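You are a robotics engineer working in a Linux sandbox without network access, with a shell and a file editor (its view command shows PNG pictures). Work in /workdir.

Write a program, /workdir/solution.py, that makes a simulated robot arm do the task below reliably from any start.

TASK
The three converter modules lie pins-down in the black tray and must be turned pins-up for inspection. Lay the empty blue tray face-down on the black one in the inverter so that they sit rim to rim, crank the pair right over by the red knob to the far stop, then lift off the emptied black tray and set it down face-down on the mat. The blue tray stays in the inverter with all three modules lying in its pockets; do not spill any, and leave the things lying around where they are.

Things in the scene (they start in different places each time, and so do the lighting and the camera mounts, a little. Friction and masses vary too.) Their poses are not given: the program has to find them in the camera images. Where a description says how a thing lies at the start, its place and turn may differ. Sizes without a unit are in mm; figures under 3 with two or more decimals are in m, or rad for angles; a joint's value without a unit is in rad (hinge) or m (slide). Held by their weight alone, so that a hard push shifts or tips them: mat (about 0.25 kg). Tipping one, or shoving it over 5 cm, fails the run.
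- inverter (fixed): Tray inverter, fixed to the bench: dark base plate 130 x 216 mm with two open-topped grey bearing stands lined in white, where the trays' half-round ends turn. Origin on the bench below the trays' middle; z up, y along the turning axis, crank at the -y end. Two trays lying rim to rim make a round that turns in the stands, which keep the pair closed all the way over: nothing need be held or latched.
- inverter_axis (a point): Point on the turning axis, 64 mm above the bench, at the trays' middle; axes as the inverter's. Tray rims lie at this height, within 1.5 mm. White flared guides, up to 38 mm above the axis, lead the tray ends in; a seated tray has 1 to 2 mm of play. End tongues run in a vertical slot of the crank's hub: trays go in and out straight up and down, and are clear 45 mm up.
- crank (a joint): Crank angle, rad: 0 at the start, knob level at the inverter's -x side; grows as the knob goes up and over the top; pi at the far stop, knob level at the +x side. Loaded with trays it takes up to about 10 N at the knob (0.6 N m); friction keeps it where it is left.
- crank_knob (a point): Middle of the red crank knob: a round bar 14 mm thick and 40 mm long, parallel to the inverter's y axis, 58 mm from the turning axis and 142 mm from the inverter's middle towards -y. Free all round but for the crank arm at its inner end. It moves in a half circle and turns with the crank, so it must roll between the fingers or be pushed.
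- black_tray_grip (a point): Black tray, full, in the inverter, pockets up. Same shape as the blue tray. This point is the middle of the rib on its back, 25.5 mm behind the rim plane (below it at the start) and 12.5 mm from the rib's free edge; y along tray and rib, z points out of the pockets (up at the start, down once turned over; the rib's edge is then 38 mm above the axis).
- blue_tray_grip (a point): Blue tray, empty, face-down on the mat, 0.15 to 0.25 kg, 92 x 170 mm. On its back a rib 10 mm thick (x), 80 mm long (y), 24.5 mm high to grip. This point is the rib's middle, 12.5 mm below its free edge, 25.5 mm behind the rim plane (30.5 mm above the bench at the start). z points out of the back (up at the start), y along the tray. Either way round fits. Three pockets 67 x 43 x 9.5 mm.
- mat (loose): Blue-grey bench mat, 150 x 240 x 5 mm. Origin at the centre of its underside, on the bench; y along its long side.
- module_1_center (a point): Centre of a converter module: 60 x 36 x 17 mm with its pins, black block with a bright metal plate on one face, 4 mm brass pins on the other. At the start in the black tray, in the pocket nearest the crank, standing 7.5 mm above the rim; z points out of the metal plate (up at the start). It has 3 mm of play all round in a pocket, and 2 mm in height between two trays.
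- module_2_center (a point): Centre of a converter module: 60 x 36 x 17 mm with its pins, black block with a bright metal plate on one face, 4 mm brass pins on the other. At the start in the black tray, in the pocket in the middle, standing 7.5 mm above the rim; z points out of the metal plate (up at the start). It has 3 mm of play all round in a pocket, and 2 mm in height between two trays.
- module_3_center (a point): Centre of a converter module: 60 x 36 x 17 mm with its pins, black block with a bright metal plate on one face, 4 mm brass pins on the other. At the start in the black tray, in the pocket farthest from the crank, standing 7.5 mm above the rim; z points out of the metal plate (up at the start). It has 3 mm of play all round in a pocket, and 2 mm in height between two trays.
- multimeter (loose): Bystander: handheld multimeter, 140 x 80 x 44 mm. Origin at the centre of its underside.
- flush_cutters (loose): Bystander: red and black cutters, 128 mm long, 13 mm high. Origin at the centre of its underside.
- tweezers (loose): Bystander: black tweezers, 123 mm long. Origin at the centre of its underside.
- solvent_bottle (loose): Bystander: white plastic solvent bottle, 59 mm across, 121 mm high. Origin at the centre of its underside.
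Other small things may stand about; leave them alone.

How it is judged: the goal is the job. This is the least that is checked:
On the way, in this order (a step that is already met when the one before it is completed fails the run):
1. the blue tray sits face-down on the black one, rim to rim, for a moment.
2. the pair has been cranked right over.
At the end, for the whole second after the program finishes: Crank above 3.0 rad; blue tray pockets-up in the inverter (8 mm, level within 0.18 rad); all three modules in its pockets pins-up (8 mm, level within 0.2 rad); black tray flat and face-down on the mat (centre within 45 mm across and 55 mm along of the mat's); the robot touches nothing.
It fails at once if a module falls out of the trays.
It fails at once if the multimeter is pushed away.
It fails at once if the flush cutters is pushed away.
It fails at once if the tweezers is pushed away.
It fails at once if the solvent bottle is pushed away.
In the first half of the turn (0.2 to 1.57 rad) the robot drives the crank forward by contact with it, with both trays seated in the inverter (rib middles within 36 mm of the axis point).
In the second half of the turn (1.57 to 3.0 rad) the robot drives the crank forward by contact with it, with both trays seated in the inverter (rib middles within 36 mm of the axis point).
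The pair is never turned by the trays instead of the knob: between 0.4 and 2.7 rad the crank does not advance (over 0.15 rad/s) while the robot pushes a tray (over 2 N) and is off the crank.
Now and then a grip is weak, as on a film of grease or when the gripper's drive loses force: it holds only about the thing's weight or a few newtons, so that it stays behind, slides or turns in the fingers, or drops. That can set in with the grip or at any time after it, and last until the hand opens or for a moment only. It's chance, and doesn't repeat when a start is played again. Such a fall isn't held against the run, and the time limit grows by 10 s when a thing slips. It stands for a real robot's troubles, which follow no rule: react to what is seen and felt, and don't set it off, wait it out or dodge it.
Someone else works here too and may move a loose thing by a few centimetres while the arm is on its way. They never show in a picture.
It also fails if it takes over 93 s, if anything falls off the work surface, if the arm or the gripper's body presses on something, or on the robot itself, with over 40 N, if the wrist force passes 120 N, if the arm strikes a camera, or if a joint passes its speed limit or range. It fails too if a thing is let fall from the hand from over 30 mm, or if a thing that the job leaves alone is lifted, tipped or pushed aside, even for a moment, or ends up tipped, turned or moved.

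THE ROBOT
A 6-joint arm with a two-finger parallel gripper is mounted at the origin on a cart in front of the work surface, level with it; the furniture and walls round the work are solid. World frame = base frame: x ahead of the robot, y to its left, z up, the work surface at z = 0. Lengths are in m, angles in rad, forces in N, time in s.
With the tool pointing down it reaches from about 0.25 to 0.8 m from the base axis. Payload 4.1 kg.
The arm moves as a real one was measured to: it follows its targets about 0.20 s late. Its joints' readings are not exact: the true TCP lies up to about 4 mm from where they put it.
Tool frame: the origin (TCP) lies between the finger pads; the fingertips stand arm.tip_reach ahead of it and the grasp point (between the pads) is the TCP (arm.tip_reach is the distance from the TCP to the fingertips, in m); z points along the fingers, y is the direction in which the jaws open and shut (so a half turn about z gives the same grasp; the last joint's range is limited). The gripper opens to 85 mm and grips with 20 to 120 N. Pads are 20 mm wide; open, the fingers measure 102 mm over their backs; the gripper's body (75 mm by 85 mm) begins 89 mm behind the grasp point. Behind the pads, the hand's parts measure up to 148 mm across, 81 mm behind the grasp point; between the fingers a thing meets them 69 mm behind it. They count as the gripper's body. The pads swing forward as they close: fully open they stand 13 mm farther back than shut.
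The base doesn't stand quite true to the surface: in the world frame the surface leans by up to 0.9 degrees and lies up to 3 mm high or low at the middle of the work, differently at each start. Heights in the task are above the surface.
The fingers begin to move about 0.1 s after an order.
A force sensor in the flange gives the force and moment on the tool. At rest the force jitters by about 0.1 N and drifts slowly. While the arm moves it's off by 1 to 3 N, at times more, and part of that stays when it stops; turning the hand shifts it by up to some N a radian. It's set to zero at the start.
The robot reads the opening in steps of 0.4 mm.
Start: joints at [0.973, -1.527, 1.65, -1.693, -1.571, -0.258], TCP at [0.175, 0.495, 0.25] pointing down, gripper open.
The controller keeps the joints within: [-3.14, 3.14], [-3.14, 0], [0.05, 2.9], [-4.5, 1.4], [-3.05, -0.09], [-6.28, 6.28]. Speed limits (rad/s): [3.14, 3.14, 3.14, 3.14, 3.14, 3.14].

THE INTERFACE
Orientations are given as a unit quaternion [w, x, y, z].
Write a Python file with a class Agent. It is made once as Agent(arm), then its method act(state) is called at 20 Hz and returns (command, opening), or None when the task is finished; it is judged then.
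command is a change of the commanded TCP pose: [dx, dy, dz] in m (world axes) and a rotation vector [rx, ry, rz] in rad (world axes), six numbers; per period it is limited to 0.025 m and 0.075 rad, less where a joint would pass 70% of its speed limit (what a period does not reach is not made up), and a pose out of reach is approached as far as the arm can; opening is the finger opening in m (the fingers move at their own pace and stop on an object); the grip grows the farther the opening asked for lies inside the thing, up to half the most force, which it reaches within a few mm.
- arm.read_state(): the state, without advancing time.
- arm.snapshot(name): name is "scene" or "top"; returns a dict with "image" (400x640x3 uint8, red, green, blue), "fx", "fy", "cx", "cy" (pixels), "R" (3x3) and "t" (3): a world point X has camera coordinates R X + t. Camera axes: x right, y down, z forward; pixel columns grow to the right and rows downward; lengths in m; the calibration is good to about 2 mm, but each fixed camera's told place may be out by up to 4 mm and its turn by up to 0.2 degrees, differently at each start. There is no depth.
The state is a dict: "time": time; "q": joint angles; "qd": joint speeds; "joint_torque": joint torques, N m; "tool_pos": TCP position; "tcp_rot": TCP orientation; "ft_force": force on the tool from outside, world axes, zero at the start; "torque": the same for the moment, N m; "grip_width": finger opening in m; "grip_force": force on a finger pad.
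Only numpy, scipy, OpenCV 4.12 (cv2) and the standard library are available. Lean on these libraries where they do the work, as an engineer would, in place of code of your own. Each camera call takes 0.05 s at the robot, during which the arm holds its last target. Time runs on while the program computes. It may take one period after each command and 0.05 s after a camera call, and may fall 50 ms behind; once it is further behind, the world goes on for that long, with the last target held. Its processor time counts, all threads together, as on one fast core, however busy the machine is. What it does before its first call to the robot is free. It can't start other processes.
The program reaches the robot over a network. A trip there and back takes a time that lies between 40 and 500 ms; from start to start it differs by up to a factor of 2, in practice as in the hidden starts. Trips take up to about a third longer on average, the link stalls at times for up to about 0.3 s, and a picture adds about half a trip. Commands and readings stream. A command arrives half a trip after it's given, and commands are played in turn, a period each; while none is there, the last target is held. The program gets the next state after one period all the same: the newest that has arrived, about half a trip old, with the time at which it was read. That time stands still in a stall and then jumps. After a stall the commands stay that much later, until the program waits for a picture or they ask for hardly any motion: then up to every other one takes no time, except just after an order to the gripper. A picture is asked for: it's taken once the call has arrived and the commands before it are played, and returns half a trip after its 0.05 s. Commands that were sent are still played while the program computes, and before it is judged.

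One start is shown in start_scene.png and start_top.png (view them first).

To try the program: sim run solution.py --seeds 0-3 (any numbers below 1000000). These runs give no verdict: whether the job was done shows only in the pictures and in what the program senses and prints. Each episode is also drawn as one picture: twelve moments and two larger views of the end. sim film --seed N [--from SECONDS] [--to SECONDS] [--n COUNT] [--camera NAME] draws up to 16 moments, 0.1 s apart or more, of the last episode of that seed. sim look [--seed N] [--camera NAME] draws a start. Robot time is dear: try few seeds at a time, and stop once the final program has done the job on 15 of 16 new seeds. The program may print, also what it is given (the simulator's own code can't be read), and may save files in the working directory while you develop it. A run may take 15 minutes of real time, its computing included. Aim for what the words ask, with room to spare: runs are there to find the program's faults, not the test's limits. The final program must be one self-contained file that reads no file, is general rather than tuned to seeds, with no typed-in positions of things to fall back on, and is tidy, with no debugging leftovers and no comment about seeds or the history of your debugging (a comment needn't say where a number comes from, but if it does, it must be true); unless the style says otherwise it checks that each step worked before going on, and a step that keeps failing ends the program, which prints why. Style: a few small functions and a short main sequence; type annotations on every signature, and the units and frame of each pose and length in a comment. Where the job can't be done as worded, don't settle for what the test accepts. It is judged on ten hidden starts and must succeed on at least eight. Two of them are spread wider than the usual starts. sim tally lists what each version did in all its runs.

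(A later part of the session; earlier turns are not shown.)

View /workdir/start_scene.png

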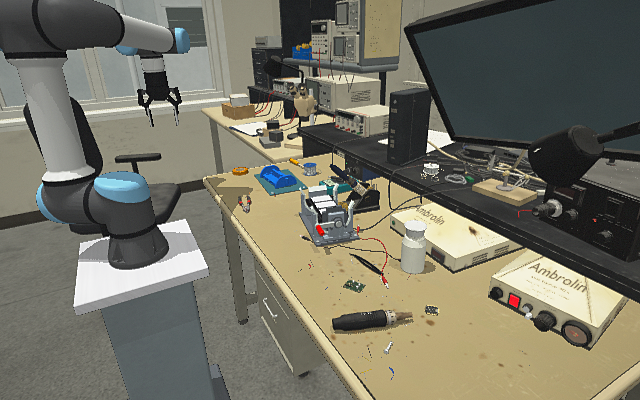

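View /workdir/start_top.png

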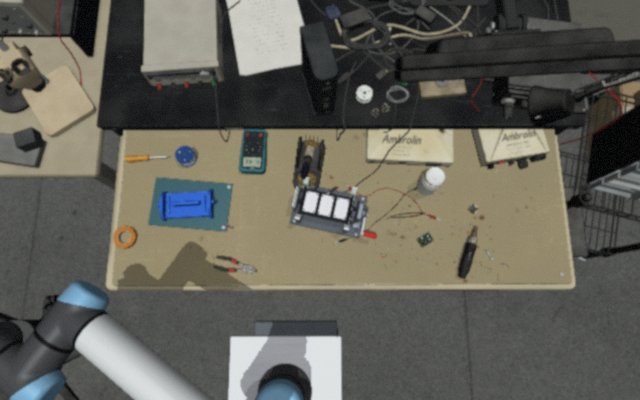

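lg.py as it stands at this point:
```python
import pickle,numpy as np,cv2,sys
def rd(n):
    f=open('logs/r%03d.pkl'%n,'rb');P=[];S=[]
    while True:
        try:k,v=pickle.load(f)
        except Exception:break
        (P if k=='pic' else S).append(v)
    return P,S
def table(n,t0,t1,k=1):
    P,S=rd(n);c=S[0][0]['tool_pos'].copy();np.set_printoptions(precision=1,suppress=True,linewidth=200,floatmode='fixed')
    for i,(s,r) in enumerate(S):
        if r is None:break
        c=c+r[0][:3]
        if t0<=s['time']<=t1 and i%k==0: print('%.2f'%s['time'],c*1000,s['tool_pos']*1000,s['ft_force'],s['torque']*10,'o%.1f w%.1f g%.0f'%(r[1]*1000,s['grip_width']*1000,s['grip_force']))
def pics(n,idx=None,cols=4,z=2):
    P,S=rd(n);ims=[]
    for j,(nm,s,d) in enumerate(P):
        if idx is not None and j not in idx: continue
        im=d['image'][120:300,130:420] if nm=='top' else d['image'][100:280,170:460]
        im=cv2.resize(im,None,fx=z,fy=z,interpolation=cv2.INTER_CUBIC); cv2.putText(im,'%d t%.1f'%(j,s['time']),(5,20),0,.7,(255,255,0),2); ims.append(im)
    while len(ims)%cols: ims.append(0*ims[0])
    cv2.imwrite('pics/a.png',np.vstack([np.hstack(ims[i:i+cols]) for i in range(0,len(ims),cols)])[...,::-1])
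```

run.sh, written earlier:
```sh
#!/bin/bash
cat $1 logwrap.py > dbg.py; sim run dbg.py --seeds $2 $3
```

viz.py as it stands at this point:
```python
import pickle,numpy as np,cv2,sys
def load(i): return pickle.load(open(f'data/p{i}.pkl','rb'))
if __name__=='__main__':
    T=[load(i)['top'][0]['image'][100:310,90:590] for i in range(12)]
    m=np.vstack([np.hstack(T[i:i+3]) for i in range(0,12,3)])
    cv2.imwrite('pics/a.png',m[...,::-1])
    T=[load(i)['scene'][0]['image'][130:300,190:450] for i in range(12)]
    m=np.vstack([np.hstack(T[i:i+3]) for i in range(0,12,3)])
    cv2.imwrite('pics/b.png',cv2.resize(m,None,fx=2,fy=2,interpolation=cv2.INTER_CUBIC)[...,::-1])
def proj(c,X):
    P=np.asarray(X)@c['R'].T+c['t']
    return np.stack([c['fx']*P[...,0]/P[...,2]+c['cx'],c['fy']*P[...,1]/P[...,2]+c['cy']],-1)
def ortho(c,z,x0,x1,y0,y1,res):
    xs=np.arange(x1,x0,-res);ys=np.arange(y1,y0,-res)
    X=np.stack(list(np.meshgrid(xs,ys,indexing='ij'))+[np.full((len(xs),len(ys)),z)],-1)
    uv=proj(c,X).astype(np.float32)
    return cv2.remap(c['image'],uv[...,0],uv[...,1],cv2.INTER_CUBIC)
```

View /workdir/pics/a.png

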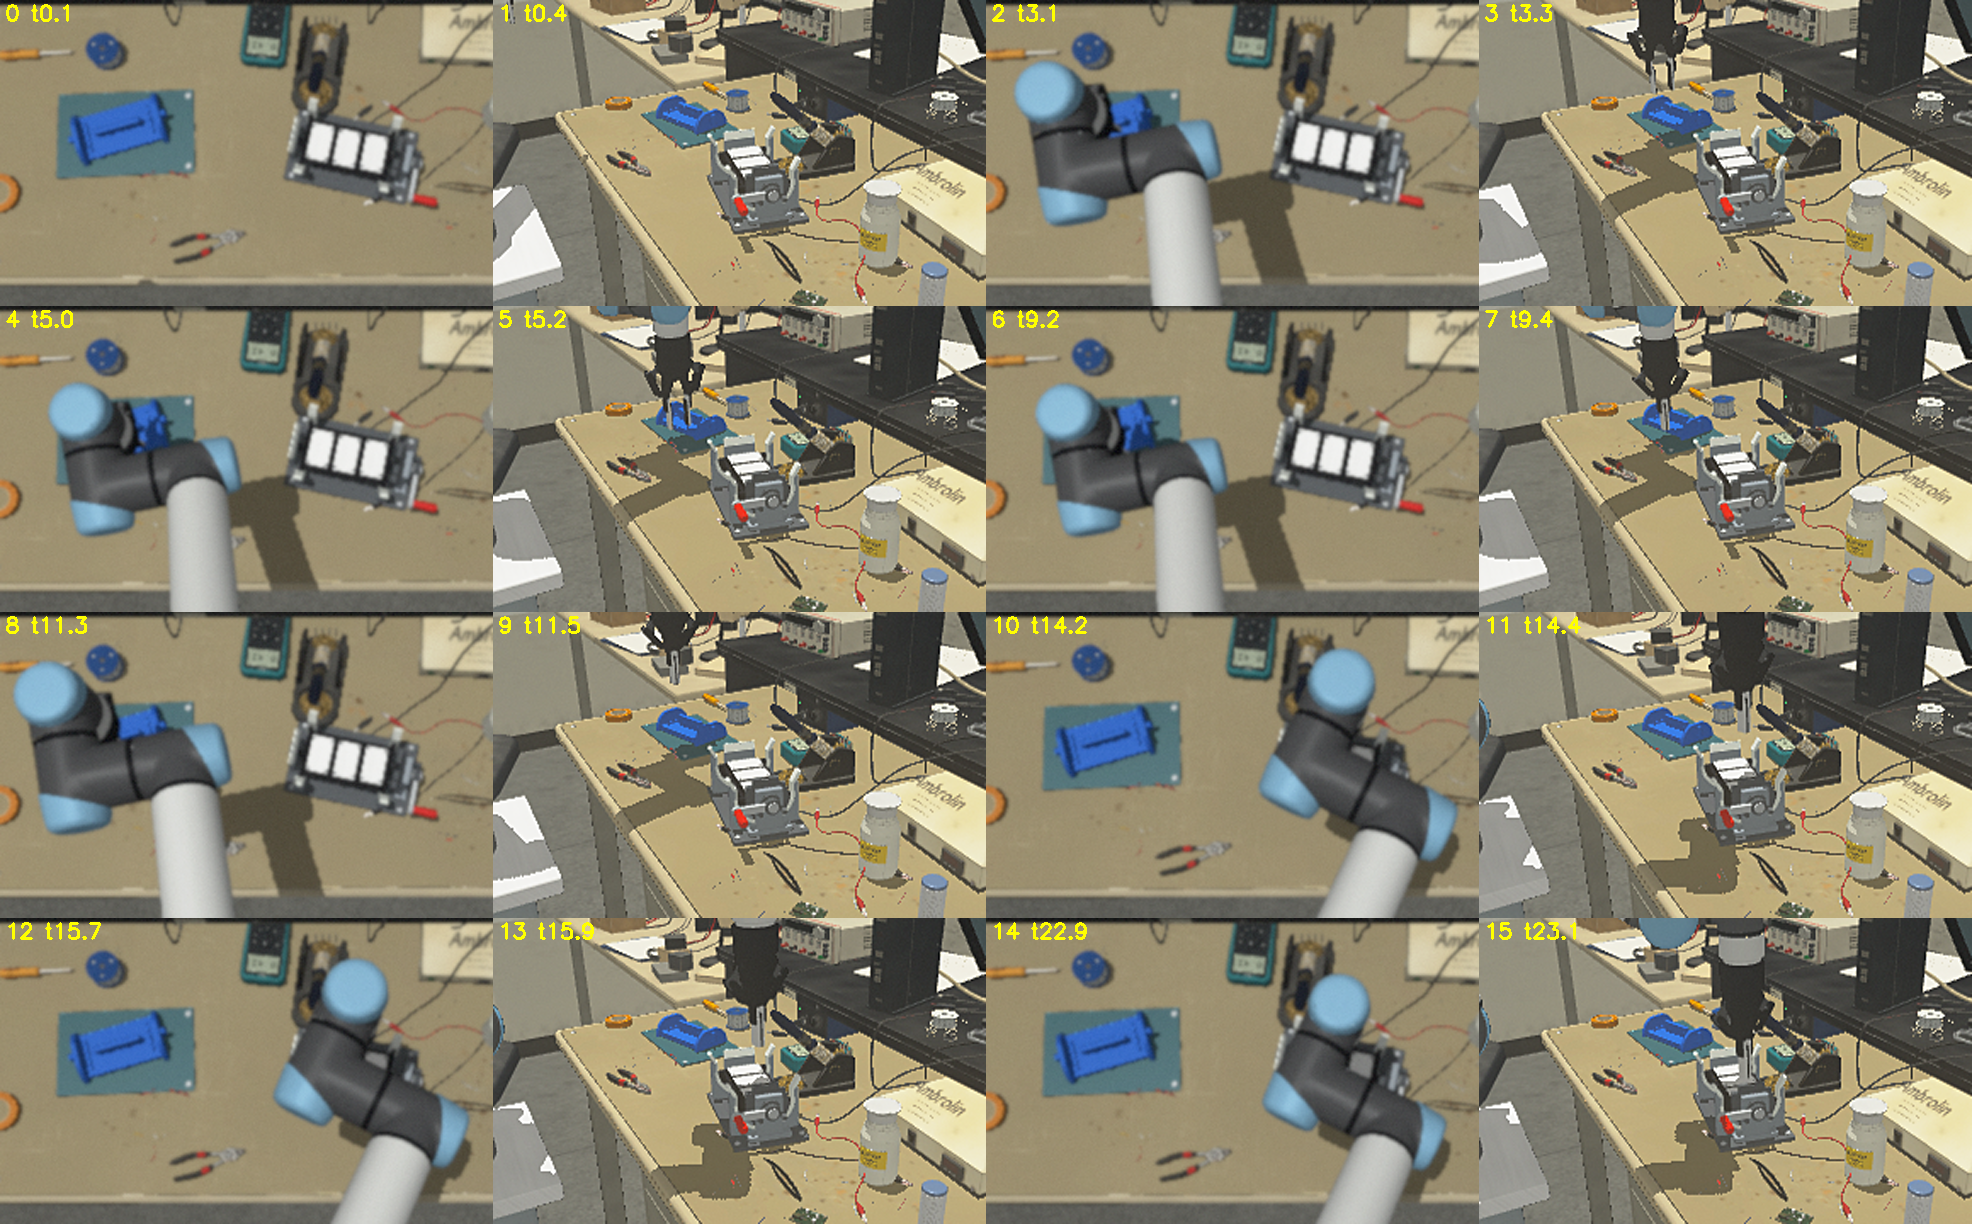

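```bash
cd /workdir; cat > solution.py <<'E'
"""Turn three modules over with the tray inverter.

Lengths are in m, angles in rad, forces in N, times in s, picture positions in px.
A pose is a 4x4 matrix from a thing's own frame to the world (base) frame.
Tray frame: origin in the middle of the rim plane, y along the rib, z out of the back.
Axis frame: origin on the turning axis at the trays' middle, z up, crank at -y.
A tray seated face-down in the inverter therefore has the pose of the axis frame.
"""
from __future__ import annotations

import itertools
from dataclasses import dataclass, replace
from typing import Any, Callable, Generator, Sequence

import cv2
import numpy as np
from scipy import ndimage
from scipy.optimize import least_squares
from scipy.spatial.transform import Rotation

Array = np.ndarray
Command = tuple[Array, float]
Motion = Generator[Command, None, Any]
Shape = list[Array]  # convex parts, each given by its corners (m, the thing's own frame)

PERIOD = 0.05  # s
UP = np.array([0.0, 0.0, 1.0])

# Heights above the bench (m).
MAT_TOP = 0.005
AXIS_HEIGHT = 0.064
PLATE_HEIGHT = 0.0715  # the modules' metal plates at the start
CARRY_HEIGHT = 0.124  # rim of a carried tray; the guides end at 0.102
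TRAVEL_HEIGHT = 0.165  # TCP of the empty hand

# Lengths in the tray and axis frames (m).
TRAY_BACK = 0.0135  # the back, above the rim
POCKET_PITCH = 0.0455
CRANK_RADIUS = 0.058
KNOB_Y = -0.142

# Finger openings (m).
OPEN_WIDE = 0.038
OPEN_NARROW = 0.028  # for things whose place the hand has already felt
KNOB_PINCH = 0.0125  # light, so that the 14 mm knob can roll
EMPTY = 0.006  # narrower than this, the rib is not between the fingers
TIP_GAP = 0.0045  # the fingertips back off this far from a tray's back before closing

# Tool axes in the frame of a gripped thing: fingers along -z, jaws closing along x.
HAND_DOWN = np.array([[0.0, 1, 0, 0], [1, 0, 0, 0], [0, 0, -1, 0], [0, 0, 0, 1]])


class Trouble(Exception):
    """A step did not work; the message says how."""


# ---------------------------------------------------------------- geometry

def pose(position: Sequence[float] = (0, 0, 0), turn: Sequence[float] = (0, 0, 0)) -> Array:
    """Pose from a position (m) and a rotation vector (rad), both in the parent frame."""
    matrix = np.eye(4)
    matrix[:3, :3] = Rotation.from_rotvec(turn).as_matrix()
    matrix[:3, 3] = position
    return matrix


def apply(frame: Array, points: Array) -> Array:
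    """Points (m) given in `frame`, expressed in its parent frame."""
    return np.asarray(points) @ frame[:3, :3].T + frame[:3, 3]


def turn_between(start: Array, end: Array) -> Array:
    """Rotation vector (rad, world axes) from one pose to another."""
    return Rotation.from_matrix(end[:3, :3] @ start[:3, :3].T).as_rotvec()


def gap(first: Array, second: Array) -> tuple[float, float]:
    """Distance (m) and angle (rad) between two poses."""
    return (float(np.linalg.norm(first[:3, 3] - second[:3, 3])),
            float(np.linalg.norm(turn_between(first, second))))


def at_height(frame: Array, height: float) -> Array:
    """The same pose with its world z set to `height` (m)."""
    return pose(UP * (height - frame[2, 3])) @ frame


def box(xs: Sequence[float], ys: Sequence[float], zs: Sequence[float]) -> Array:
    """Corners of a box from its extents (m)."""
    return np.array(list(itertools.product(xs, ys, zs)))


def tray_shape() -> Shape:
    """Body, rib, half-round ends and tongues (m, tray frame)."""
    parts = [box((-0.0385, 0.0385), (-0.068, 0.068), (0, TRAY_BACK)),
             box((-0.005, 0.005), (-0.04, 0.04), (TRAY_BACK, 0.038))]
    for end in (-1, 1):
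        parts.append(np.array([[0.0455 * np.cos(a), end * y, 0.045 * np.sin(a)]
                               for a in np.linspace(0, np.pi, 11) for y in (0.068, 0.075)]))
        parts.append(box((-0.0045, 0.0045), (end * 0.075, end * 0.084), (0, 0.033)))
    return parts


TRAY = tray_shape()
MAT = [box((-0.075, 0.075), (-0.12, 0.12), (-MAT_TOP, 0))]  # m, origin in the middle of its top


def knob_point(angle: float) -> Array:
    """Middle of the knob (m, axis frame) at a crank angle (rad)."""
    return np.array([-CRANK_RADIUS * np.cos(angle), KNOB_Y, CRANK_RADIUS * np.sin(angle)])


# ---------------------------------------------------------------- vision

@dataclass
class View:
    """A picture with its calibration; world point X (m) has camera coordinates R X + t."""
    image: Array
    focal: Array  # px
    centre: Array  # px
    R: Array
    t: Array

    def project(self, points: Array) -> Array:
        """Pixels of world points (m)."""
        local = points @ self.R.T + self.t
        return local[..., :2] / local[..., 2:] * self.focal + self.centre

    def lift(self, pixels: Array, height: float) -> Array:
        """World points (m) seen at `pixels` and lying at world z = `height` (m)."""
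        flat = (pixels - self.centre) / self.focal
        rays = np.concatenate([flat, np.ones_like(flat[..., :1])], -1) @ self.R
        eye = -self.R.T @ self.t
        return eye + rays * (height - eye[2]) / rays[..., 2:]

    def shifted(self, shift: Array) -> View:
        """The view with its calibration corrected by `shift` (px)."""
        return replace(self, centre=self.centre + shift)

    def silhouette(self, shape: Shape, where: Array, margin: int = 0) -> Array:
        """Mask of a shape at a world pose, grown by `margin` (px)."""
        mask = np.zeros(self.image.shape[:2], np.uint8)
        for part in shape:
            hull = cv2.convexHull(np.round(self.project(apply(where, part))).astype(np.int32))
            cv2.fillConvexPoly(mask, hull, 1)
        return grow(mask, margin)


def grow(mask: Array, margin: int) -> Array:
    """A mask widened by `margin` (px)."""
    return cv2.dilate(mask.astype(np.uint8), np.ones((2 * margin + 1,) * 2, np.uint8)) > 0


# Colour scores: positive where a pixel has the colour.

def blue_score(image: Array) -> Array:
    _, green, blue = cv2.split(image)
    return np.minimum((blue - green) / (blue + green + 10) - 0.17, (blue - green - 18) / 100)


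def mat_score(image: Array) -> Array:
    red, green, blue = cv2.split(image)
    teal = (green - red) / (green + red + 10)
    return np.minimum(np.minimum(teal - 0.07, 0.4 - teal), 0.08 - abs(blue - green) / (blue + green + 10))


def red_score(image: Array) -> Array:
    red, green, blue = cv2.split(image)
    other = np.maximum(green, blue)
    return (red - other) / (red + other + 40) - 0.25


def blobs(mask: Array, least: int) -> list[Array]:
    """Pixel lists (column, row) of the patches of at least `least` px, largest first."""
    count, labels, stats, _ = cv2.connectedComponentsWithStats(mask.astype(np.uint8), connectivity=4)
    large = sorted((i for i in range(1, count) if stats[i, 4] >= least), key=lambda i: -stats[i, 4])
    return [cv2.findNonZero((labels == i).astype(np.uint8))[:, 0].astype(float) for i in large]


def outline(score: Array, near: Array, ignore: Array | None = None) -> Array:
    """Sub-pixel border (px) of the coloured patches that reach into the mask `near`."""
    mask = score > 0 if ignore is None else (score > 0) & ~ignore
    x, y, width, height = cv2.boundingRect(grow(near, 25).astype(np.uint8))
    window = np.s_[y:y + height, x:x + width]
    score, mask = score[window], mask[window]
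    labels, _ = ndimage.label(mask)
    mask = ndimage.binary_fill_holes(np.isin(labels, labels[near[window] & mask]))
    points = []
    for down, right in ((1, 0), (0, 1)):
        rows, cols = np.nonzero(np.diff(mask, axis=right))
        here, there = score[rows, cols], score[rows + down, cols + right]
        real = here * there < 0
        share = here[real] / (here[real] - there[real])
        points.append(np.c_[x + cols[real] + right * share, y + rows[real] + down * share])
    return np.vstack(points)


def misfit(view: View, points: Array, shape: Shape, where: Array) -> Array:
    """How far (px) each point lies outside (+) or inside (-) the shape's silhouette."""
    distances = []
    for part in shape:
        corners = view.project(apply(where, part))
        hull = corners[cv2.convexHull(corners.astype(np.float32), returnPoints=False)[:, 0]]
        sides = np.roll(hull, -1, 0) - hull
        normals = sides[:, ::-1] * [1, -1] / np.linalg.norm(sides, axis=1, keepdims=True)
        distances.append((points @ normals.T - (hull * normals).sum(1)).max(1))
    return np.min(distances, 0)


def solve(errors: Callable[[Array], Array], steps: Sequence[float]) -> tuple[Array, float]:
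    """Parameters that lay a silhouette on an outline, and the share of the outline that fits.

    `steps` are parameter changes worth about a pixel. Points inside the silhouette count
    for little, as they are usually the edge of something in front.
    """
    def softened(x: Array, reach: float) -> Array:
        error = errors(x * steps)
        scale = np.where(error > 0, reach, 0.7)
        return np.sign(error) * scale * np.sqrt(np.log1p((error / scale) ** 2))

    x = np.zeros(len(steps))
    if len(errors(x)) < 25:
        return x, 0.0
    for reach in (3.0, 0.7):
        x = least_squares(lambda v: softened(v - 100, reach), x + 100, diff_step=1e-3,
                          xtol=1e-4, ftol=1e-3, max_nfev=25).x - 100
    return x * steps, float(np.mean(abs(errors(x * steps)) < 1.0))


def fit_flat(view: View, points: Array, shape: Shape, guess: Array) -> tuple[Array, float]:
    """World pose of a shape that lies as `guess` does, but for its place and yaw."""
    def moved(x: Array) -> Array:
        return guess @ pose((x[0], x[1], 0), UP * x[2])

    x, share = solve(lambda x: misfit(view, points, shape, moved(x)), (0.003, 0.003, 0.04))
    return moved(x), share


def fit_shift(view: View, points: Array, shape: Shape, where: Array) -> Array:
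    """Correction (px) that makes a view agree with a known world pose of a shape."""
    return solve(lambda x: misfit(view.shifted(x), points, shape, where), (1.0, 1.0))[0]


def find_flat(top: View, score: Array, shape: Shape, height: float) -> tuple[Array, float]:
    """World pose of the patch that best fits a shape lying at world z = `height` (m)."""
    length = np.ptp(np.vstack(shape)[:, 1])
    found = []
    for pixels in blobs(score > 0, 400):
        ground = top.lift(pixels, height + 0.5 * np.vstack(shape)[:, 2].max())[:, :2]
        middle, sides, degrees = cv2.minAreaRect(ground.astype(np.float32))
        if not 0.7 * length < max(sides) < 1.4 * length:
            continue
        yaw = np.radians(degrees + (90 if sides[0] > sides[1] else 0))
        guess = pose((*middle, height), UP * ((yaw + np.pi / 2) % np.pi - np.pi / 2))
        found.append(fit_flat(top, outline(score, top.silhouette(shape, guess)), shape, guess))
    return max(found, key=lambda result: result[1], default=(np.eye(4), 0.0))


def find_inverter(top: View) -> Array:
    """World pose of the axis frame, from three bright plates in a row and the red knob."""
    model = np.array([[0, -POCKET_PITCH], [0, 0], [0, POCKET_PITCH], knob_point(0)[:2]])  # m, axis frame
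    knobs = [top.lift(p.mean(0), AXIS_HEIGHT)[:2] for p in blobs(red_score(top.image) > 0, 30)]
    brightness = top.image.min(2)
    found = []
    for level in (110, 135, 160, 185):
        plates = [top.lift(p.mean(0), PLATE_HEIGHT)[:2] for p in blobs(brightness > level, 150)
                  if len(p) < 420]
        for knob in knobs:
            row = sorted((p for p in plates if np.linalg.norm(p - knob) < 0.22),
                         key=lambda p: np.linalg.norm(p - knob))
            for three in itertools.combinations(row, 3):
                seen = np.array([*three, knob])
                a, b = ((p - p.mean(0)) @ [1, 1j] for p in (model, seen))
                yaw = np.angle(np.vdot(a, b))
                error = abs(a * np.exp(1j * yaw) - b).max()
                found.append((error, pose((*np.mean(three, 0), AXIS_HEIGHT), UP * yaw)))
    good = [where for error, where in found if error < 0.004]
    if not good:
        raise Trouble("the inverter with its three modules is not to be seen")
    return good[len(good) // 2]


def knob_shift(view: View, axis: Array) -> Array:
    """Correction (px) that puts the knob of the unturned crank where the view shows it."""
    expected = view.project(apply(axis, knob_point(0)))
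    shifts = [p.mean(0) - expected for p in blobs(red_score(view.image) > 0, 20)]
    shift = min(shifts, key=np.linalg.norm, default=None)
    if shift is None or np.linalg.norm(shift) > 8:
        raise Trouble("the two cameras do not agree on the knob")
    return shift


def crank_angle(view: View, axis: Array) -> float:
    """Crank angle (rad) at which the knob would cover the most red."""
    red = cv2.GaussianBlur((red_score(view.image) > 0).astype(np.float32), (0, 0), 1.5)
    angles = np.arange(-0.1, np.pi + 0.1, 0.01)
    along = np.outer(np.linspace(-0.015, 0.015, 7), [0, 1, 0])
    pixels = view.project(apply(axis, np.array([knob_point(a) + along for a in angles])))
    cover = ndimage.map_coordinates(red, [pixels[..., 1], pixels[..., 0]], order=1).mean(1)
    if cover.max() < 0.3:
        raise Trouble("the knob is not to be seen")
    return float(angles[cover.argmax()])


# ---------------------------------------------------------------- motion

class Hand:
    """Motions of the tool, as generators that yield one command per period."""

    def __init__(self, state: dict[str, Any]) -> None:
        self.state = state
        self.target = self.measured  # commanded TCP pose, world
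        self.opening = OPEN_WIDE  # m
        self.bias = np.zeros(3)  # N, world: the sensor's reading without contact
        self.carrying = False

    @property
    def measured(self) -> Array:
        """TCP pose, world."""
        turn = Rotation.from_quat(np.roll(self.state["tcp_rot"], -1))
        return pose(self.state["tool_pos"], turn.as_rotvec())

    @property
    def force(self) -> Array:
        """Contact force on the tool (N, world axes)."""
        return self.state["ft_force"] - self.bias

    def step(self, target: Array) -> Motion:
        """Command a TCP pose (world) for one period."""
        command = np.r_[target[:3, 3] - self.target[:3, 3], turn_between(self.target, target)]
        self.target = target
        yield command, self.opening
        if self.carrying and self.state["grip_width"] < EMPTY:
            self.carrying = False
            raise Trouble("the tray slipped out of the fingers")

    def wait(self, seconds: float) -> Motion:
        for _ in range(round(seconds / PERIOD)):
            yield from self.step(self.target)

    def settle(self) -> Motion:
        """Wait until the arm has caught up with its target."""
        for _ in range(30):
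            if gap(self.measured, self.target)[0] < 0.0008:
                return
            yield from self.step(self.target)

    def tare(self) -> Motion:
        """Come to rest and zero the force; only to be used out of contact."""
        yield from self.settle()
        readings = []
        for _ in range(3):
            yield from self.step(self.target)
            readings.append(self.state["ft_force"])
        self.bias = np.mean(readings, 0)

    def move(self, goal: Array, speed: float = 0.25, via: Array | None = None) -> Motion:
        """Go to a TCP pose (world) at a mean `speed` (m/s), bending towards `via` (m, world)."""
        start, first, last = self.target, self.target[:3, 3], goal[:3, 3]
        via = (first + last) / 2 if via is None else via
        turn = turn_between(start, goal)
        length = np.linalg.norm(via - first) + np.linalg.norm(last - via)
        seconds = max(length / speed, 2.2 * np.sqrt(length), np.linalg.norm(turn) / 0.6, 0.2)
        before = self.state["ft_force"]
        for u in np.linspace(0, 1, int(seconds / PERIOD) + 2)[1:]:
            u = u * u * (3 - 2 * u)
            target = pose(turn=u * turn) @ start
            target[:3, 3] = (1 - u) ** 2 * first + 2 * u * (1 - u) * via + u * u * last
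            yield from self.step(target)
            if np.linalg.norm(self.state["ft_force"] - before) > 20 and np.linalg.norm(self.force) > 20:
                yield from self.give_way()
                raise Trouble("the hand ran into something")

    def give_way(self) -> Motion:
        """Draw the target back to where the tool is."""
        offset = self.measured[:3, 3] - self.target[:3, 3]
        count = int(np.linalg.norm(offset) / 0.012) + 1
        for _ in range(count):
            yield from self.step(pose(offset / count) @ self.target)

    def rise(self, height: float) -> Motion:
        """Go straight up to at least this TCP height (m, world)."""
        if self.target[2, 3] < height:
            yield from self.move(at_height(self.target, height))

    def yielding(self, directions: Array) -> Array:
        """One period's shift (m, world) that eases the force along the given unit rows."""
        force = directions @ self.force
        excess = force - np.clip(force, -2.0, 2.0)
        return np.clip(excess * 0.00015, -0.006, 0.006) * PERIOD @ directions

    def feel_down(self, floor: float, firm_below: float, lead: float = 0.0025) -> Motion:
        """Sink, yielding sideways, until borne below TCP height `firm_below`; return that height.

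        Heights in m, world. The target stays within `lead` (m) of the tool, which bounds
        the force however late the link is. Above `firm_below` the tool slides off what it meets.
        """
        lowest, stuck = np.inf, 0
        while stuck < 40:
            height, push = self.measured[2, 3], self.force[2]
            if height < firm_below and push > 5:
                yield from self.step(at_height(self.target, height - 0.0002))
                return height
            if height < floor:
                raise Trouble("nothing was felt where something should be")
            stuck = 0 if height < lowest - 0.0005 else stuck + 1
            lowest = height if stuck == 0 else lowest
            ahead = lead if push < 5 else 0.0012
            target = at_height(self.target, max(self.target[2, 3] - 0.001, height - ahead))
            yield from self.step(pose(self.yielding(np.eye(3)[:2])) @ target)
        yield from self.give_way()
        raise Trouble("the way down is blocked")

    def draw_up(self, distance: float) -> Motion:
        """Lift by `distance` (m), yielding sideways and pulling only gently."""
        goal = self.target[2, 3] + distance
        for _ in range(120):
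            if self.target[2, 3] >= goal:
                return
            height = min(self.target[2, 3] + 0.002, self.measured[2, 3] + 0.012)
            if self.force[2] < -12:
                height = self.measured[2, 3] + 0.0015
            yield from self.step(pose(self.yielding(np.eye(3)[:2])) @ at_height(self.target, height))
        yield from self.give_way()
        raise Trouble("the tray is stuck")

    def fingers(self, opening: float) -> Motion:
        """Order an opening (m) and wait until the fingers have moved and stopped."""
        self.opening, self.carrying = opening, False
        widths = [self.state["grip_width"]]
        for _ in range(30):
            stamp = self.state["time"]
            yield from self.step(self.target)
            if self.state["time"] > stamp:
                widths.append(self.state["grip_width"])
            begun = abs(widths[-1] - widths[0]) > 0.002 or abs(widths[-1] - opening) < 0.002
            if begun and len(widths) > 3 and np.ptp(widths[-3:]) < 0.0005:
                return

    def relax(self) -> Motion:
        """Yield sideways until the grip no longer strains the arm."""
        for _ in range(30):
            if np.linalg.norm(self.force[:2]) < 4:
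                return
            yield from self.step(pose(self.yielding(np.eye(3)[:2])) @ self.target)


# ---------------------------------------------------------------- the job

class Agent:
    def __init__(self, arm: Any) -> None:
        self.arm = arm
        self.hand = Hand(arm.read_state())
        self.home = self.hand.target  # TCP pose, world: out of both cameras' way
        self.grip_height = TRAY_BACK + arm.tip_reach + 0.003  # m, TCP above a held tray's rim
        self.program = self.run()

    def act(self, state: dict[str, Any]) -> Command | None:
        self.hand.state = state
        return next(self.program, None)

    def run(self) -> Motion:
        try:
            self.survey()
            yield from self.attempt("laying the blue tray on", self.lay_blue_tray)
            yield from self.attempt("turning the crank", self.turn_crank)
            yield from self.attempt("taking the black tray off", self.remove_black_tray)
            print("Done.")
        except Trouble as trouble:
            print(f"Stopped: {trouble}.")

    def attempt(self, name: str, step: Callable[[], Motion]) -> Motion:
        for _ in range(4):
            try:
                return (yield from step())
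            except Trouble as trouble:
                print(f"{self.hand.state['time']:.1f} s, {name}: {trouble}")
                raise
        raise Trouble(f"{name} keeps failing")

    def look(self, camera: str) -> View:
        shot = self.arm.snapshot(camera)
        return View(shot["image"].astype(np.float32), np.array([shot["fx"], shot["fy"]]),
                    np.array([shot["cx"], shot["cy"]]), shot["R"], shot["t"])

    def survey(self) -> None:
        top, scene = self.look("top"), self.look("scene")
        self.axis = find_inverter(top)
        self.axis_shift = knob_shift(scene, self.axis)
        tray, _ = find_flat(top, blue_score(top.image), TRAY, MAT_TOP)
        self.other_blue = grow((blue_score(scene.image) > 0) & ~scene.silhouette(TRAY, tray, 5), 1)
        print('axis', self.axis[:3,3], turn_between(np.eye(4), self.axis), self.axis_shift)

    def blue_outline(self, scene: View, near: Array) -> Array:
        return outline(blue_score(scene.image), scene.silhouette(TRAY, near, 4), self.other_blue)

    def grip_pose(self, tray: Array) -> Array:
        return tray @ pose(UP * self.grip_height) @ HAND_DOWN

    def grip_rib(self, grip: Array, doubt: float) -> Motion:
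        hand = self.hand
        yield from hand.move(pose(UP * doubt) @ grip, 0.1)
        yield from hand.tare()
        touch = yield from hand.feel_down(grip[2, 3] - 0.02, np.inf)
        yield from hand.move(at_height(hand.target, touch + TIP_GAP))
        yield from hand.fingers(0.0)
        print('touch', touch - grip[2,3], hand.state['grip_width'], hand.force)
        if not 0.008 < hand.state["grip_width"] < 0.013:
            raise Trouble("the fingers did not close on the rib")
        hand.carrying = True
        yield from hand.relax()

    def held_pose(self, scene: View, expected: Array, across: Array) -> tuple[Array, float]:
        points = self.blue_outline(scene, expected)
        pivot = UP * 0.027
        def moved(x: Array) -> Array:
            return pose(across * x[0] + UP * x[1]) @ expected @ pose(pivot, (x[2], 0, 0)) @ pose(-pivot)
        x, share = solve(lambda x: misfit(scene, points, TRAY, moved(x)), (0.003, 0.003, 0.04))
        print('held', x, share, len(points))
        return moved(x), share

    def lay_blue_tray(self) -> Motion:
        hand = self.hand
        top, scene = self.look("top"), self.look("scene")
        tray, share = find_flat(top, blue_score(top.image), TRAY, MAT_TOP)
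        shift = fit_shift(scene, self.blue_outline(scene, tray), TRAY, tray)
        print('tray', tray[:3,3], turn_between(np.eye(4), tray), share, shift)
        grip = self.grip_pose(tray)
        yield from hand.move(pose(UP * 0.05) @ grip, via=at_height(grip, 0.2)[:3, 3])
        yield from hand.settle()
        scene = self.look("scene").shifted(shift)
        now, share = fit_flat(scene, self.blue_outline(scene, tray), TRAY, tray)
        print('recheck', now[:3,3]-tray[:3,3], gap(now, tray), share)
        yield from self.grip_rib(grip, 0.006)
        scene = self.look("scene").shifted(shift)
        now, share = fit_flat(scene, self.blue_outline(scene, tray), TRAY, tray)
        print('gripped', now[:3,3]-tray[:3,3], gap(now, tray), share)
        bench = hand.target[2, 3] - grip[2, 3]
        yield from hand.move(pose(UP * (CARRY_HEIGHT - MAT_TOP)) @ hand.target)
        yield from hand.settle()
        self.held_pose(self.look("scene").shifted(shift), at_height(tray, CARRY_HEIGHT), tray[:3, 0])
        above = at_height(self.axis, CARRY_HEIGHT)
        goal = pose(UP * bench) @ self.grip_pose(above)
        yield from hand.move(goal, 0.2, via=np.array([goal[0, 3], hand.target[1, 3], goal[2, 3]]))
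        yield from hand.settle()
        held, share = self.held_pose(self.look("scene").shifted(self.axis_shift), above, tray[:3, 0])
        fix = above[:3, 3] - held[:3, 3]
        yield from hand.move(pose((fix[0], fix[1], -0.012)) @ hand.target)
        yield from hand.tare()
        seat = goal[2, 3] - (CARRY_HEIGHT - AXIS_HEIGHT)
        start = hand.target
        z = yield from hand.feel_down(seat - 0.015, seat + 0.009, 0.0035)
        print('seated', z - seat, hand.target[:3, 3] - start[:3, 3], hand.force)
        self.seat = at_height(hand.target, z)
        yield from hand.fingers(OPEN_NARROW)
        yield from hand.rise(TRAVEL_HEIGHT)
        yield from hand.settle()
        self.held_pose(self.look("scene").shifted(self.axis_shift), self.axis, self.axis[:3, 0])

    def turn_crank(self) -> Motion:
        hand = self.hand
        felt = pose(self.seat[:3, 3] - self.grip_pose(self.axis)[:3, 3]) @ self.axis
        angle = crank_angle(self.look("scene").shifted(self.axis_shift), self.axis)
        print('angle', angle)
        def at(a: float) -> Array:
            return felt @ pose(knob_point(a) + [0, -0.003, -0.004]) @ HAND_DOWN
        angle = 0.0
        yield from hand.move(at_height(at(angle), TRAVEL_HEIGHT))
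        yield from hand.move(at(angle), 0.12)
        yield from hand.tare()
        yield from hand.fingers(KNOB_PINCH)
        yield from hand.relax()
        offset = hand.target[:3, 3] - at(angle)[:3, 3]
        print('crank', hand.state['time'], offset)
        while angle < np.pi + 0.25:
            angle += PERIOD * min(0.7, 0.2 + angle, max(0.15, 3.0 - angle))
            a = min(angle, np.pi)
            radial = felt[:3, :3] @ [-np.cos(a), 0, np.sin(a)]
            offset = offset + hand.yielding(np.array([radial, felt[:3, 1]]))
            yield from hand.step(pose(offset - UP * CRANK_RADIUS * (angle - a)) @ at(a))
            if angle > 3.0 and hand.force[2] > 18:
                break
        print('cranked', hand.state['time'], angle, offset, hand.force)
        yield from hand.give_way()
        yield from hand.fingers(OPEN_NARROW)
        yield from hand.rise(TRAVEL_HEIGHT)
        yield from hand.settle()
        print('angle', crank_angle(self.look("scene").shifted(self.axis_shift), self.axis))

    def remove_black_tray(self) -> Motion:
        hand = self.hand
        top, scene = self.look("top"), self.look("scene")
        mat, share = find_flat(top, mat_score(top.image), MAT, MAT_TOP)
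        print('mat', mat[:3, 3], share)
        yield from hand.move(at_height(self.seat, TRAVEL_HEIGHT))
        yield from self.grip_rib(self.seat, 0.001)
        yield from hand.draw_up(CARRY_HEIGHT - AXIS_HEIGHT)
        yield from hand.settle()
        self.look("scene")
        goal = at_height(self.grip_pose(mat), hand.target[2, 3])
        yield from hand.move(goal, 0.2, via=np.array([hand.target[0, 3], goal[1, 3], goal[2, 3]]))
        yield from hand.settle()
        self.look("scene")
        low = hand.target[2, 3] - CARRY_HEIGHT + MAT_TOP
        yield from hand.move(at_height(goal, low + 0.01), 0.12)
        yield from hand.tare()
        z = yield from hand.feel_down(low - 0.02, np.inf)
        print('down', z - low)
        yield from hand.fingers(OPEN_WIDE)
        yield from hand.rise(0.1)
        yield from hand.move(self.home)
        yield from hand.settle()
        self.look("top"), self.look("scene")
E
cat > tv.py <<'E'
from solution import *
import solution,pickle,time
np.set_printoptions(precision=4,suppress=True,linewidth=200)
def V(s): return View(s["image"].astype(np.float32), np.array([s["fx"], s["fy"]]),np.array([s["cx"], s["cy"]]), s["R"], s["t"])
if __name__=='__main__':
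  for i in range(12):
    d=pickle.load(open(f'data/p{i}.pkl','rb'));top,sc=V(d['top'][0]),V(d['scene'][0]);t0=time.process_time()
    ax=find_inverter(top);ks=knob_shift(sc,ax);t1=time.process_time()
    tr,sh=find_flat(top,blue_score(top.image),TRAY,MAT_TOP);t2=time.process_time()
    ob=grow((blue_score(sc.image) > 0) & ~sc.silhouette(TRAY, tr, 5), 1)
    s=fit_shift(sc,outline(blue_score(sc.image),sc.silhouette(TRAY,tr,4),ob),TRAY,tr)
    s2=V(d['scene'][1]).shifted(s); n,sh2=fit_flat(s2,outline(blue_score(s2.image),s2.silhouette(TRAY,tr,4),ob),TRAY,tr)
    print(i,ax[:2,3],turn_between(np.eye(4),ax)[2:],ks,tr[:2,3],turn_between(np.eye(4),tr)[2:],'%.2f'%sh,s,np.array(gap(n,tr)),'%.2f'%sh2,'%.2f %.2f %.2f'%(crank_angle(sc.shifted(ks),ax),t1-t0,t2-t1))
E
python3 tv.py; for s in 6 7 8 9 10 11; do sim look --seed $s --camera top; done
```

```text
0 [ 0.5156 -0.1088] [0.2026] [2.4224 0.1267] [0.5021 0.241 ] [0.0176] 0.99 [ 1.4472 -0.024 ] [0.0004 0.0004] 0.99 -0.00 0.04 0.01
1 [ 0.5059 -0.111 ] [-0.2071] [-0.7886 -1.2574] [0.5527 0.2835] [0.2894] 0.99 [-0.9056 -2.208 ] [0.0008 0.013 ] 0.97 -0.00 0.04 0.01
2 [ 0.4048 -0.1763] [0.0341] [-0.324   1.7659] [0.5199 0.2325] [-0.0603] 1.00 [-0.3599  0.6016] [0.0005 0.0043] 0.97 -0.01 0.03 0.01
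3 [ 0.41   -0.1799] [-0.1748] [-2.0997  1.6115] [0.4225 0.2398] [-0.0922] 1.00 [-1.7598 -0.8379] [0.0001 0.0031] 0.99 -0.00 0.03 0.01
4 [ 0.5009 -0.0675] [-0.1809] [ 0.3155 -1.6896] [0.4802 0.2822] [0.0004] 0.99 [-0.5144 -0.8394] [0.0011 0.0028] 0.95 -0.00 0.03 0.01
5 [ 0.4603 -0.0531] [-0.0997] [1.0992 0.247 ] [0.4909 0.2021] [0.3178] 0.99 [-0.3086 -0.6338] [0.0007 0.004 ] 0.61 -0.01 0.03 0.01
6 [ 0.4985 -0.08  ] [-0.0527] [-0.7792 -2.15  ] [0.4659 0.2913] [-0.2651] 1.00 [-0.4165 -1.4355] [0.0004 0.0077] 0.99 -0.00 0.03 0.01
7 [ 0.4874 -0.1259] [0.13] [ 0.6211 -1.1961] [0.5064 0.1915] [-0.0817] 1.00 [ 0.5839 -0.3134] [0.0018 0.0077] 0.74 -0.00 0.03 0.01
8 [ 0.524  -0.0591] [-0.1171] [-0.7797  0.4121] [0.4976 0.1838] [0.0123] 1.00 [-0.6067 -0.7409] [0.0007 0.0158] 0.87 -0.00 0.03 0.01
9 [ 0.5148 -0.1296] [0.1222] [-2.7301 -0.8175] [0.5269 0.1424] [0.1298] 0.99 [-2.029 -0.345] [0.0005 0.0009] 0.69 -0.00 0.03 0.01
10 [ 0.4659 -0.2027] [0.2159] [ 0.7613 -1.4632] [0.4793 0.2221] [0.0515] 0.99 [ 0.2107 -2.0245] [0.0009 0.0029] 0.96 -0.00 0.03 0.01
11 [ 0.3964 -0.1831] [-0.1989] [0.5954 1.1262] [0.469  0.2594] [-0.1158] 1.00 [0.5105 1.1795] [0.0004 0.0002] 0.98 -0.00 0.03 0.01
picture: /workdir/pics/look_3.png
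picture: /workdir/pics/look_4.png
picture: /workdir/pics/look_5.png
picture: /workdir/pics/look_6.png
picture: /workdir/pics/look_7.png
picture: /workdir/pics/look_8.png
```

```bash
cd /workdir; python3 -c "
import cv2,pickle,numpy as np
for s in range(3,9):
  a=cv2.imread(f'pics/look_{s}.png')[...,::-1].astype(float)
  print(s+3,np.argmin([abs(a-pickle.load(open(f'data/p{i}.pkl','rb'))['top'][0]['image']).mean() for i in range(12)]))
"; ./run.sh solution.py 0
```

```text
6 6
7 8
8 7
9 9
10 10
11 11
seed 0: ran (7.79 s, 0.07 s of it while the program computed)
  peaks (forces smoothed over 0.04 s; joint_speed as a share of its limit): {'wrist_N': 19.69, 'joint_speed': 0.33}
  printed:
    LOG logs/r001.pkl
    axis [ 0.50592247 -0.11104293  0.064     ] [ 0.          0.         -0.20713048] [-0.78855823 -1.25735514]
    tray [0.55270548 0.28359551 0.005     ] [0.         0.         0.29015779] 0.9904761904761905 [-0.89746284 -2.20864572]
    recheck [-9.02585088e-05  4.00173381e-04  0.00000000e+00] (0.0004102259536738975, 0.012427529620364306) 0.9202898550724637
    touch 0.0013543210791048255 0.005984 [ 0.57932203  0.37670636 -0.5429894 ]
    6.4 s, laying the blue tray on: the fingers did not close on the rib
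    Stopped: the fingers did not close on the rib.
seed 0 drawn, picture: /workdir/pics/film_14_0.png
1 run
```

```bash
cd /workdir; python3 -c "
from lg import *
table(1,4.3,10)"
```

View /workdir/pics/film_14_0.png

```text
4.33 [552.7 283.6  46.5] [552.7 283.6  50.6] [-7.2 -0.8 -0.4] [-0.3  2.4  0.1] o38.0 w38.1 g0
4.38 [552.7 283.6  46.5] [552.6 283.6  49.0] [-7.3 -1.0 -0.5] [-0.2  2.5  0.1] o38.0 w38.1 g0
4.43 [552.7 283.6  46.5] [552.7 283.6  48.0] [-7.2 -0.5 -0.2] [-0.3  2.5  0.1] o38.0 w38.1 g0
4.48 [552.7 283.6  46.5] [552.7 283.6  47.4] [-7.0 -0.6 -0.1] [-0.3  2.4  0.1] o38.0 w38.1 g0
4.53 [552.7 283.6  46.5] [552.7 283.6  47.1] [-7.0 -0.7 -0.3] [-0.2  2.5  0.1] o38.0 w38.1 g0
4.58 [552.7 283.6  46.5] [552.7 283.6  46.8] [-6.7 -0.8  0.0] [-0.2  2.4  0.1] o38.0 w38.1 g0
4.63 [552.7 283.6  46.5] [552.7 283.6  46.7] [-6.9 -0.6  0.2] [-0.3  2.5  0.1] o38.0 w38.1 g0
4.68 [552.7 283.6  45.5] [552.7 283.6  46.6] [-7.4 -1.1  0.6] [-0.3  2.5  0.1] o38.0 w38.1 g0
4.73 [552.7 283.6  44.5] [552.7 283.6  46.6] [-6.9 -1.1  0.1] [-0.3  2.5  0.1] o38.0 w38.1 g0
4.78 [552.7 283.6  44.0] [552.7 283.6  46.5] [-7.1 -0.8 -0.1] [-0.3  2.5  0.1] o38.0 w38.1 g0
4.83 [552.7 283.6  44.0] [552.7 283.6  46.5] [-7.1 -1.0  0.3] [-0.3  2.5  0.0] o38.0 w38.1 g0
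4.88 [552.7 283.6  43.9] [552.7 283.6  46.4] [-7.1 -0.8  0.3] [-0.3  2.5  0.1] o38.0 w38.1 g0
4.93 [552.7 283.6  43.6] [552.7 283.6  46.1] [-6.8 -0.5  0.2] [-0.2  2.4  0.1] o38.0 w38.1 g0
4.98 [552.7 283.6  43.1] [552.7 283.6  45.6] [-6.8 -0.7 -0.1] [-0.4  2.5  0.1] o38.0 w38.1 g0
5.03 [552.7 283.6  42.6] [552.7 283.6  45.1] [-7.0 -0.9 -0.1] [-0.3  2.4  0.1] o38.0 w38.1 g0
5.08 [552.7 283.6  42.2] [552.7 283.6  44.7] [-6.9 -0.9  0.1] [-0.3  2.5  0.1] o38.0 w38.1 g0
5.13 [552.7 283.6  41.9] [552.7 283.6  44.4] [-7.3 -1.1  0.1] [-0.3  2.5  0.1] o38.0 w38.1 g0
5.18 [552.7 283.6  41.6] [552.7 283.6  44.1] [-6.9 -0.9  0.0] [-0.3  2.6  0.1] o38.0 w38.1 g0
5.23 [552.7 283.6  41.3] [552.7 283.6  43.8] [-6.9 -1.2  0.5] [-0.3  2.5  0.1] o38.0 w38.1 g0
5.28 [552.7 283.6  40.9] [552.7 283.6  43.4] [-6.8 -1.0  0.0] [-0.3  2.5  0.1] o38.0 w38.1 g0
5.33 [552.7 283.6  40.5] [552.7 283.6  43.0] [-7.1 -1.0  0.2] [-0.2  2.4  0.0] o38.0 w38.1 g0
5.38 [552.7 283.6  40.1] [552.7 283.6  42.6] [-6.7 -0.7  0.4] [-0.2  2.5  0.0] o38.0 w38.1 g0
5.43 [552.7 283.6  39.8] [552.7 283.6  42.3] [-7.0 -0.7 -0.1] [-0.2  2.4  0.1] o38.0 w38.1 g0
5.48 [552.7 283.6  39.4] [552.7 283.6  41.9] [-7.9 -1.2  5.1] [-1.4  6.6  0.1] o38.0 w38.1 g3
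5.53 [552.7 283.6  41.7] [552.9 283.6  41.9] [-8.8 -1.8  8.3] [-2.6 10.3  0.1] o38.0 w38.1 g4
5.58 [552.7 283.6  42.1] [553.0 283.7  41.8] [-9.8 -2.0 12.8] [-3.7 13.8  0.1] o38.0 w38.1 g6
5.63 [552.7 283.6  43.3] [553.2 283.7  41.7] [-10.8  -2.1  16.8] [-4.6 17.0  0.2] o38.0 w38.1 g8
5.68 [552.7 283.6  44.7] [553.3 283.8  41.7] [-11.1  -2.4  20.8] [-5.5 19.9  0.2] o38.0 w38.1 g10
5.73 [552.7 283.6  45.9] [553.4 283.8  41.7] [-10.5  -2.3  18.0] [-4.7 17.3  0.2] o38.0 w38.1 g9
5.78 [552.7 283.6  46.4] [553.3 283.8  41.9] [-7.9 -1.5  9.3] [-1.5  7.3  0.1] o38.0 w38.1 g5
5.83 [552.7 283.6  46.4] [553.2 283.7  42.0] [-6.2 -0.7  1.6] [0.3 0.8 0.1] o0.0 w38.1 g1
5.88 [552.7 283.6  46.4] [552.8 283.6  42.2] [-6.9 -1.1 -0.2] [-0.3  2.6  0.2] o0.0 w38.1 g0
5.93 [552.7 283.6  46.4] [552.7 283.6  42.9] [-6.6 -0.6 -0.4] [-0.4  2.3  0.1] o0.0 w38.1 g0
5.98 [552.7 283.6  46.4] [552.7 283.6  43.9] [-7.0 -0.8  0.0] [-0.3  2.5  0.1] o0.0 w38.1 g0
6.03 [552.7 283.6  46.4] [552.7 283.6  44.7] [-6.7 -0.7 -0.2] [-0.2  2.4  0.1] o0.0 w38.1 g0
6.08 [552.7 283.6  46.4] [552.7 283.6  45.3] [-6.8 -0.4 -0.6] [-0.1  2.4  0.1] o0.0 w32.2 g0
6.13 [552.7 283.6  46.4] [552.7 283.6  45.7] [-7.0 -0.9 -0.5] [-0.4  2.0  0.0] o0.0 w24.7 g0
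6.18 [552.7 283.6  46.4] [552.7 283.6  46.0] [-6.6 -0.6 -0.1] [-0.1  2.1  0.1] o0.0 w17.2 g0
6.23 [552.7 283.6  46.4] [552.7 283.6  46.1] [-6.5 -0.6 -0.1] [ 1.6 -3.6 -0.0] o0.0 w9.7 g4
6.28 [552.7 283.6  46.4] [552.9 283.6  46.4] [-7.1 -0.4  0.1] [0.1 2.0 0.0] o0.0 w6.0 g63
6.33 [552.7 283.6  46.4] [552.8 283.6  46.4] [-6.2 -0.6 -0.1] [0.2 1.0 0.1] o0.0 w6.0 g63
```

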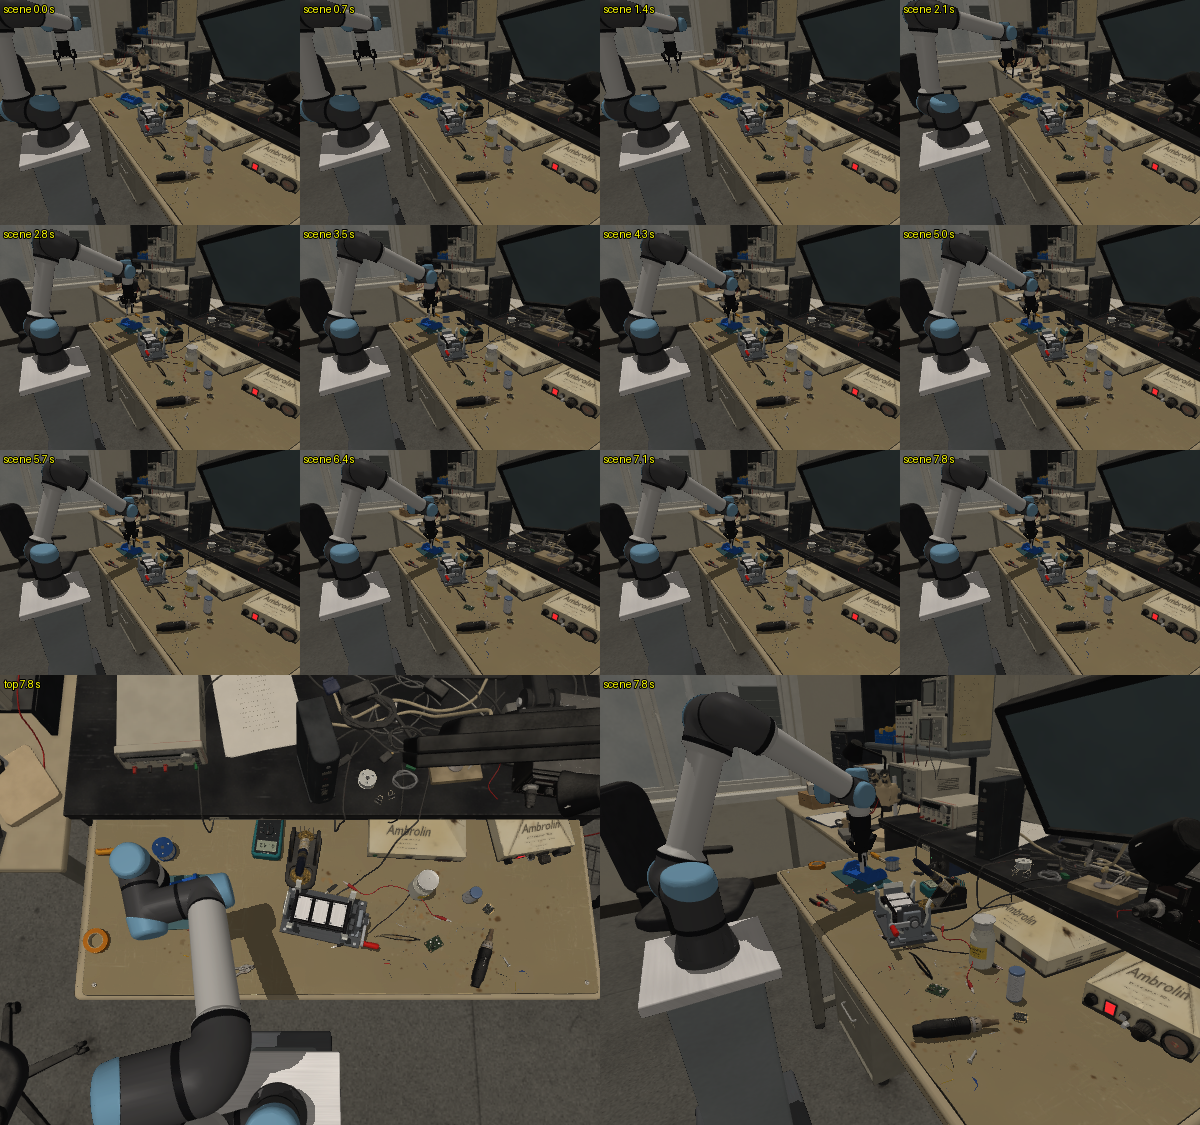

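```bash
cd /workdir; sed -i 's/^EMPTY = 0.006/EMPTY = 0.003/; s/if not 0.008 < hand.state\["grip_width"\] < 0.013/if not EMPTY < hand.state["grip_width"] < 0.013/' solution.py; ./run.sh solution.py 0;  python3 -c "
from lg import *
pics(2,z=1.7)"
```

View /workdir/pics/a.png

```text
seed 0: ran (20.82 s, 0.07 s of it while the program computed)
  peaks (forces smoothed over 0.04 s; joint_speed as a share of its limit): {'wrist_N': 19.69, 'joint_speed': 0.33}
  printed:
    LOG logs/r002.pkl
    axis [ 0.50592247 -0.11104293  0.064     ] [ 0.          0.         -0.20713048] [-0.78855823 -1.25735514]
    tray [0.55270548 0.28359551 0.005     ] [0.         0.         0.29015779] 0.9904761904761905 [-0.89746284 -2.20864572]
    recheck [-9.02585088e-05  4.00173381e-04  0.00000000e+00] (0.0004102259536738975, 0.012427529620364306) 0.9202898550724637
    touch 0.0013543210791048255 0.005984 [ 0.57932203  0.37670636 -0.5429894 ]
    gripped [0.00786128 0.00197823 0.        ] (0.008106364362661196, 0.006648737810184561) 0.8309859154929577
    held [0.00958367 0.00149727 0.00344712] 0.79375 160
    held [0.00946705 0.00379471 0.00441542] 0.6868131868131868 182
    19.4 s, laying the blue tray on: the way down is blocked
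    Stopped: the way down is blocked.
seed 0 drawn, picture: /workdir/pics/film_15_0.png
1 run
```

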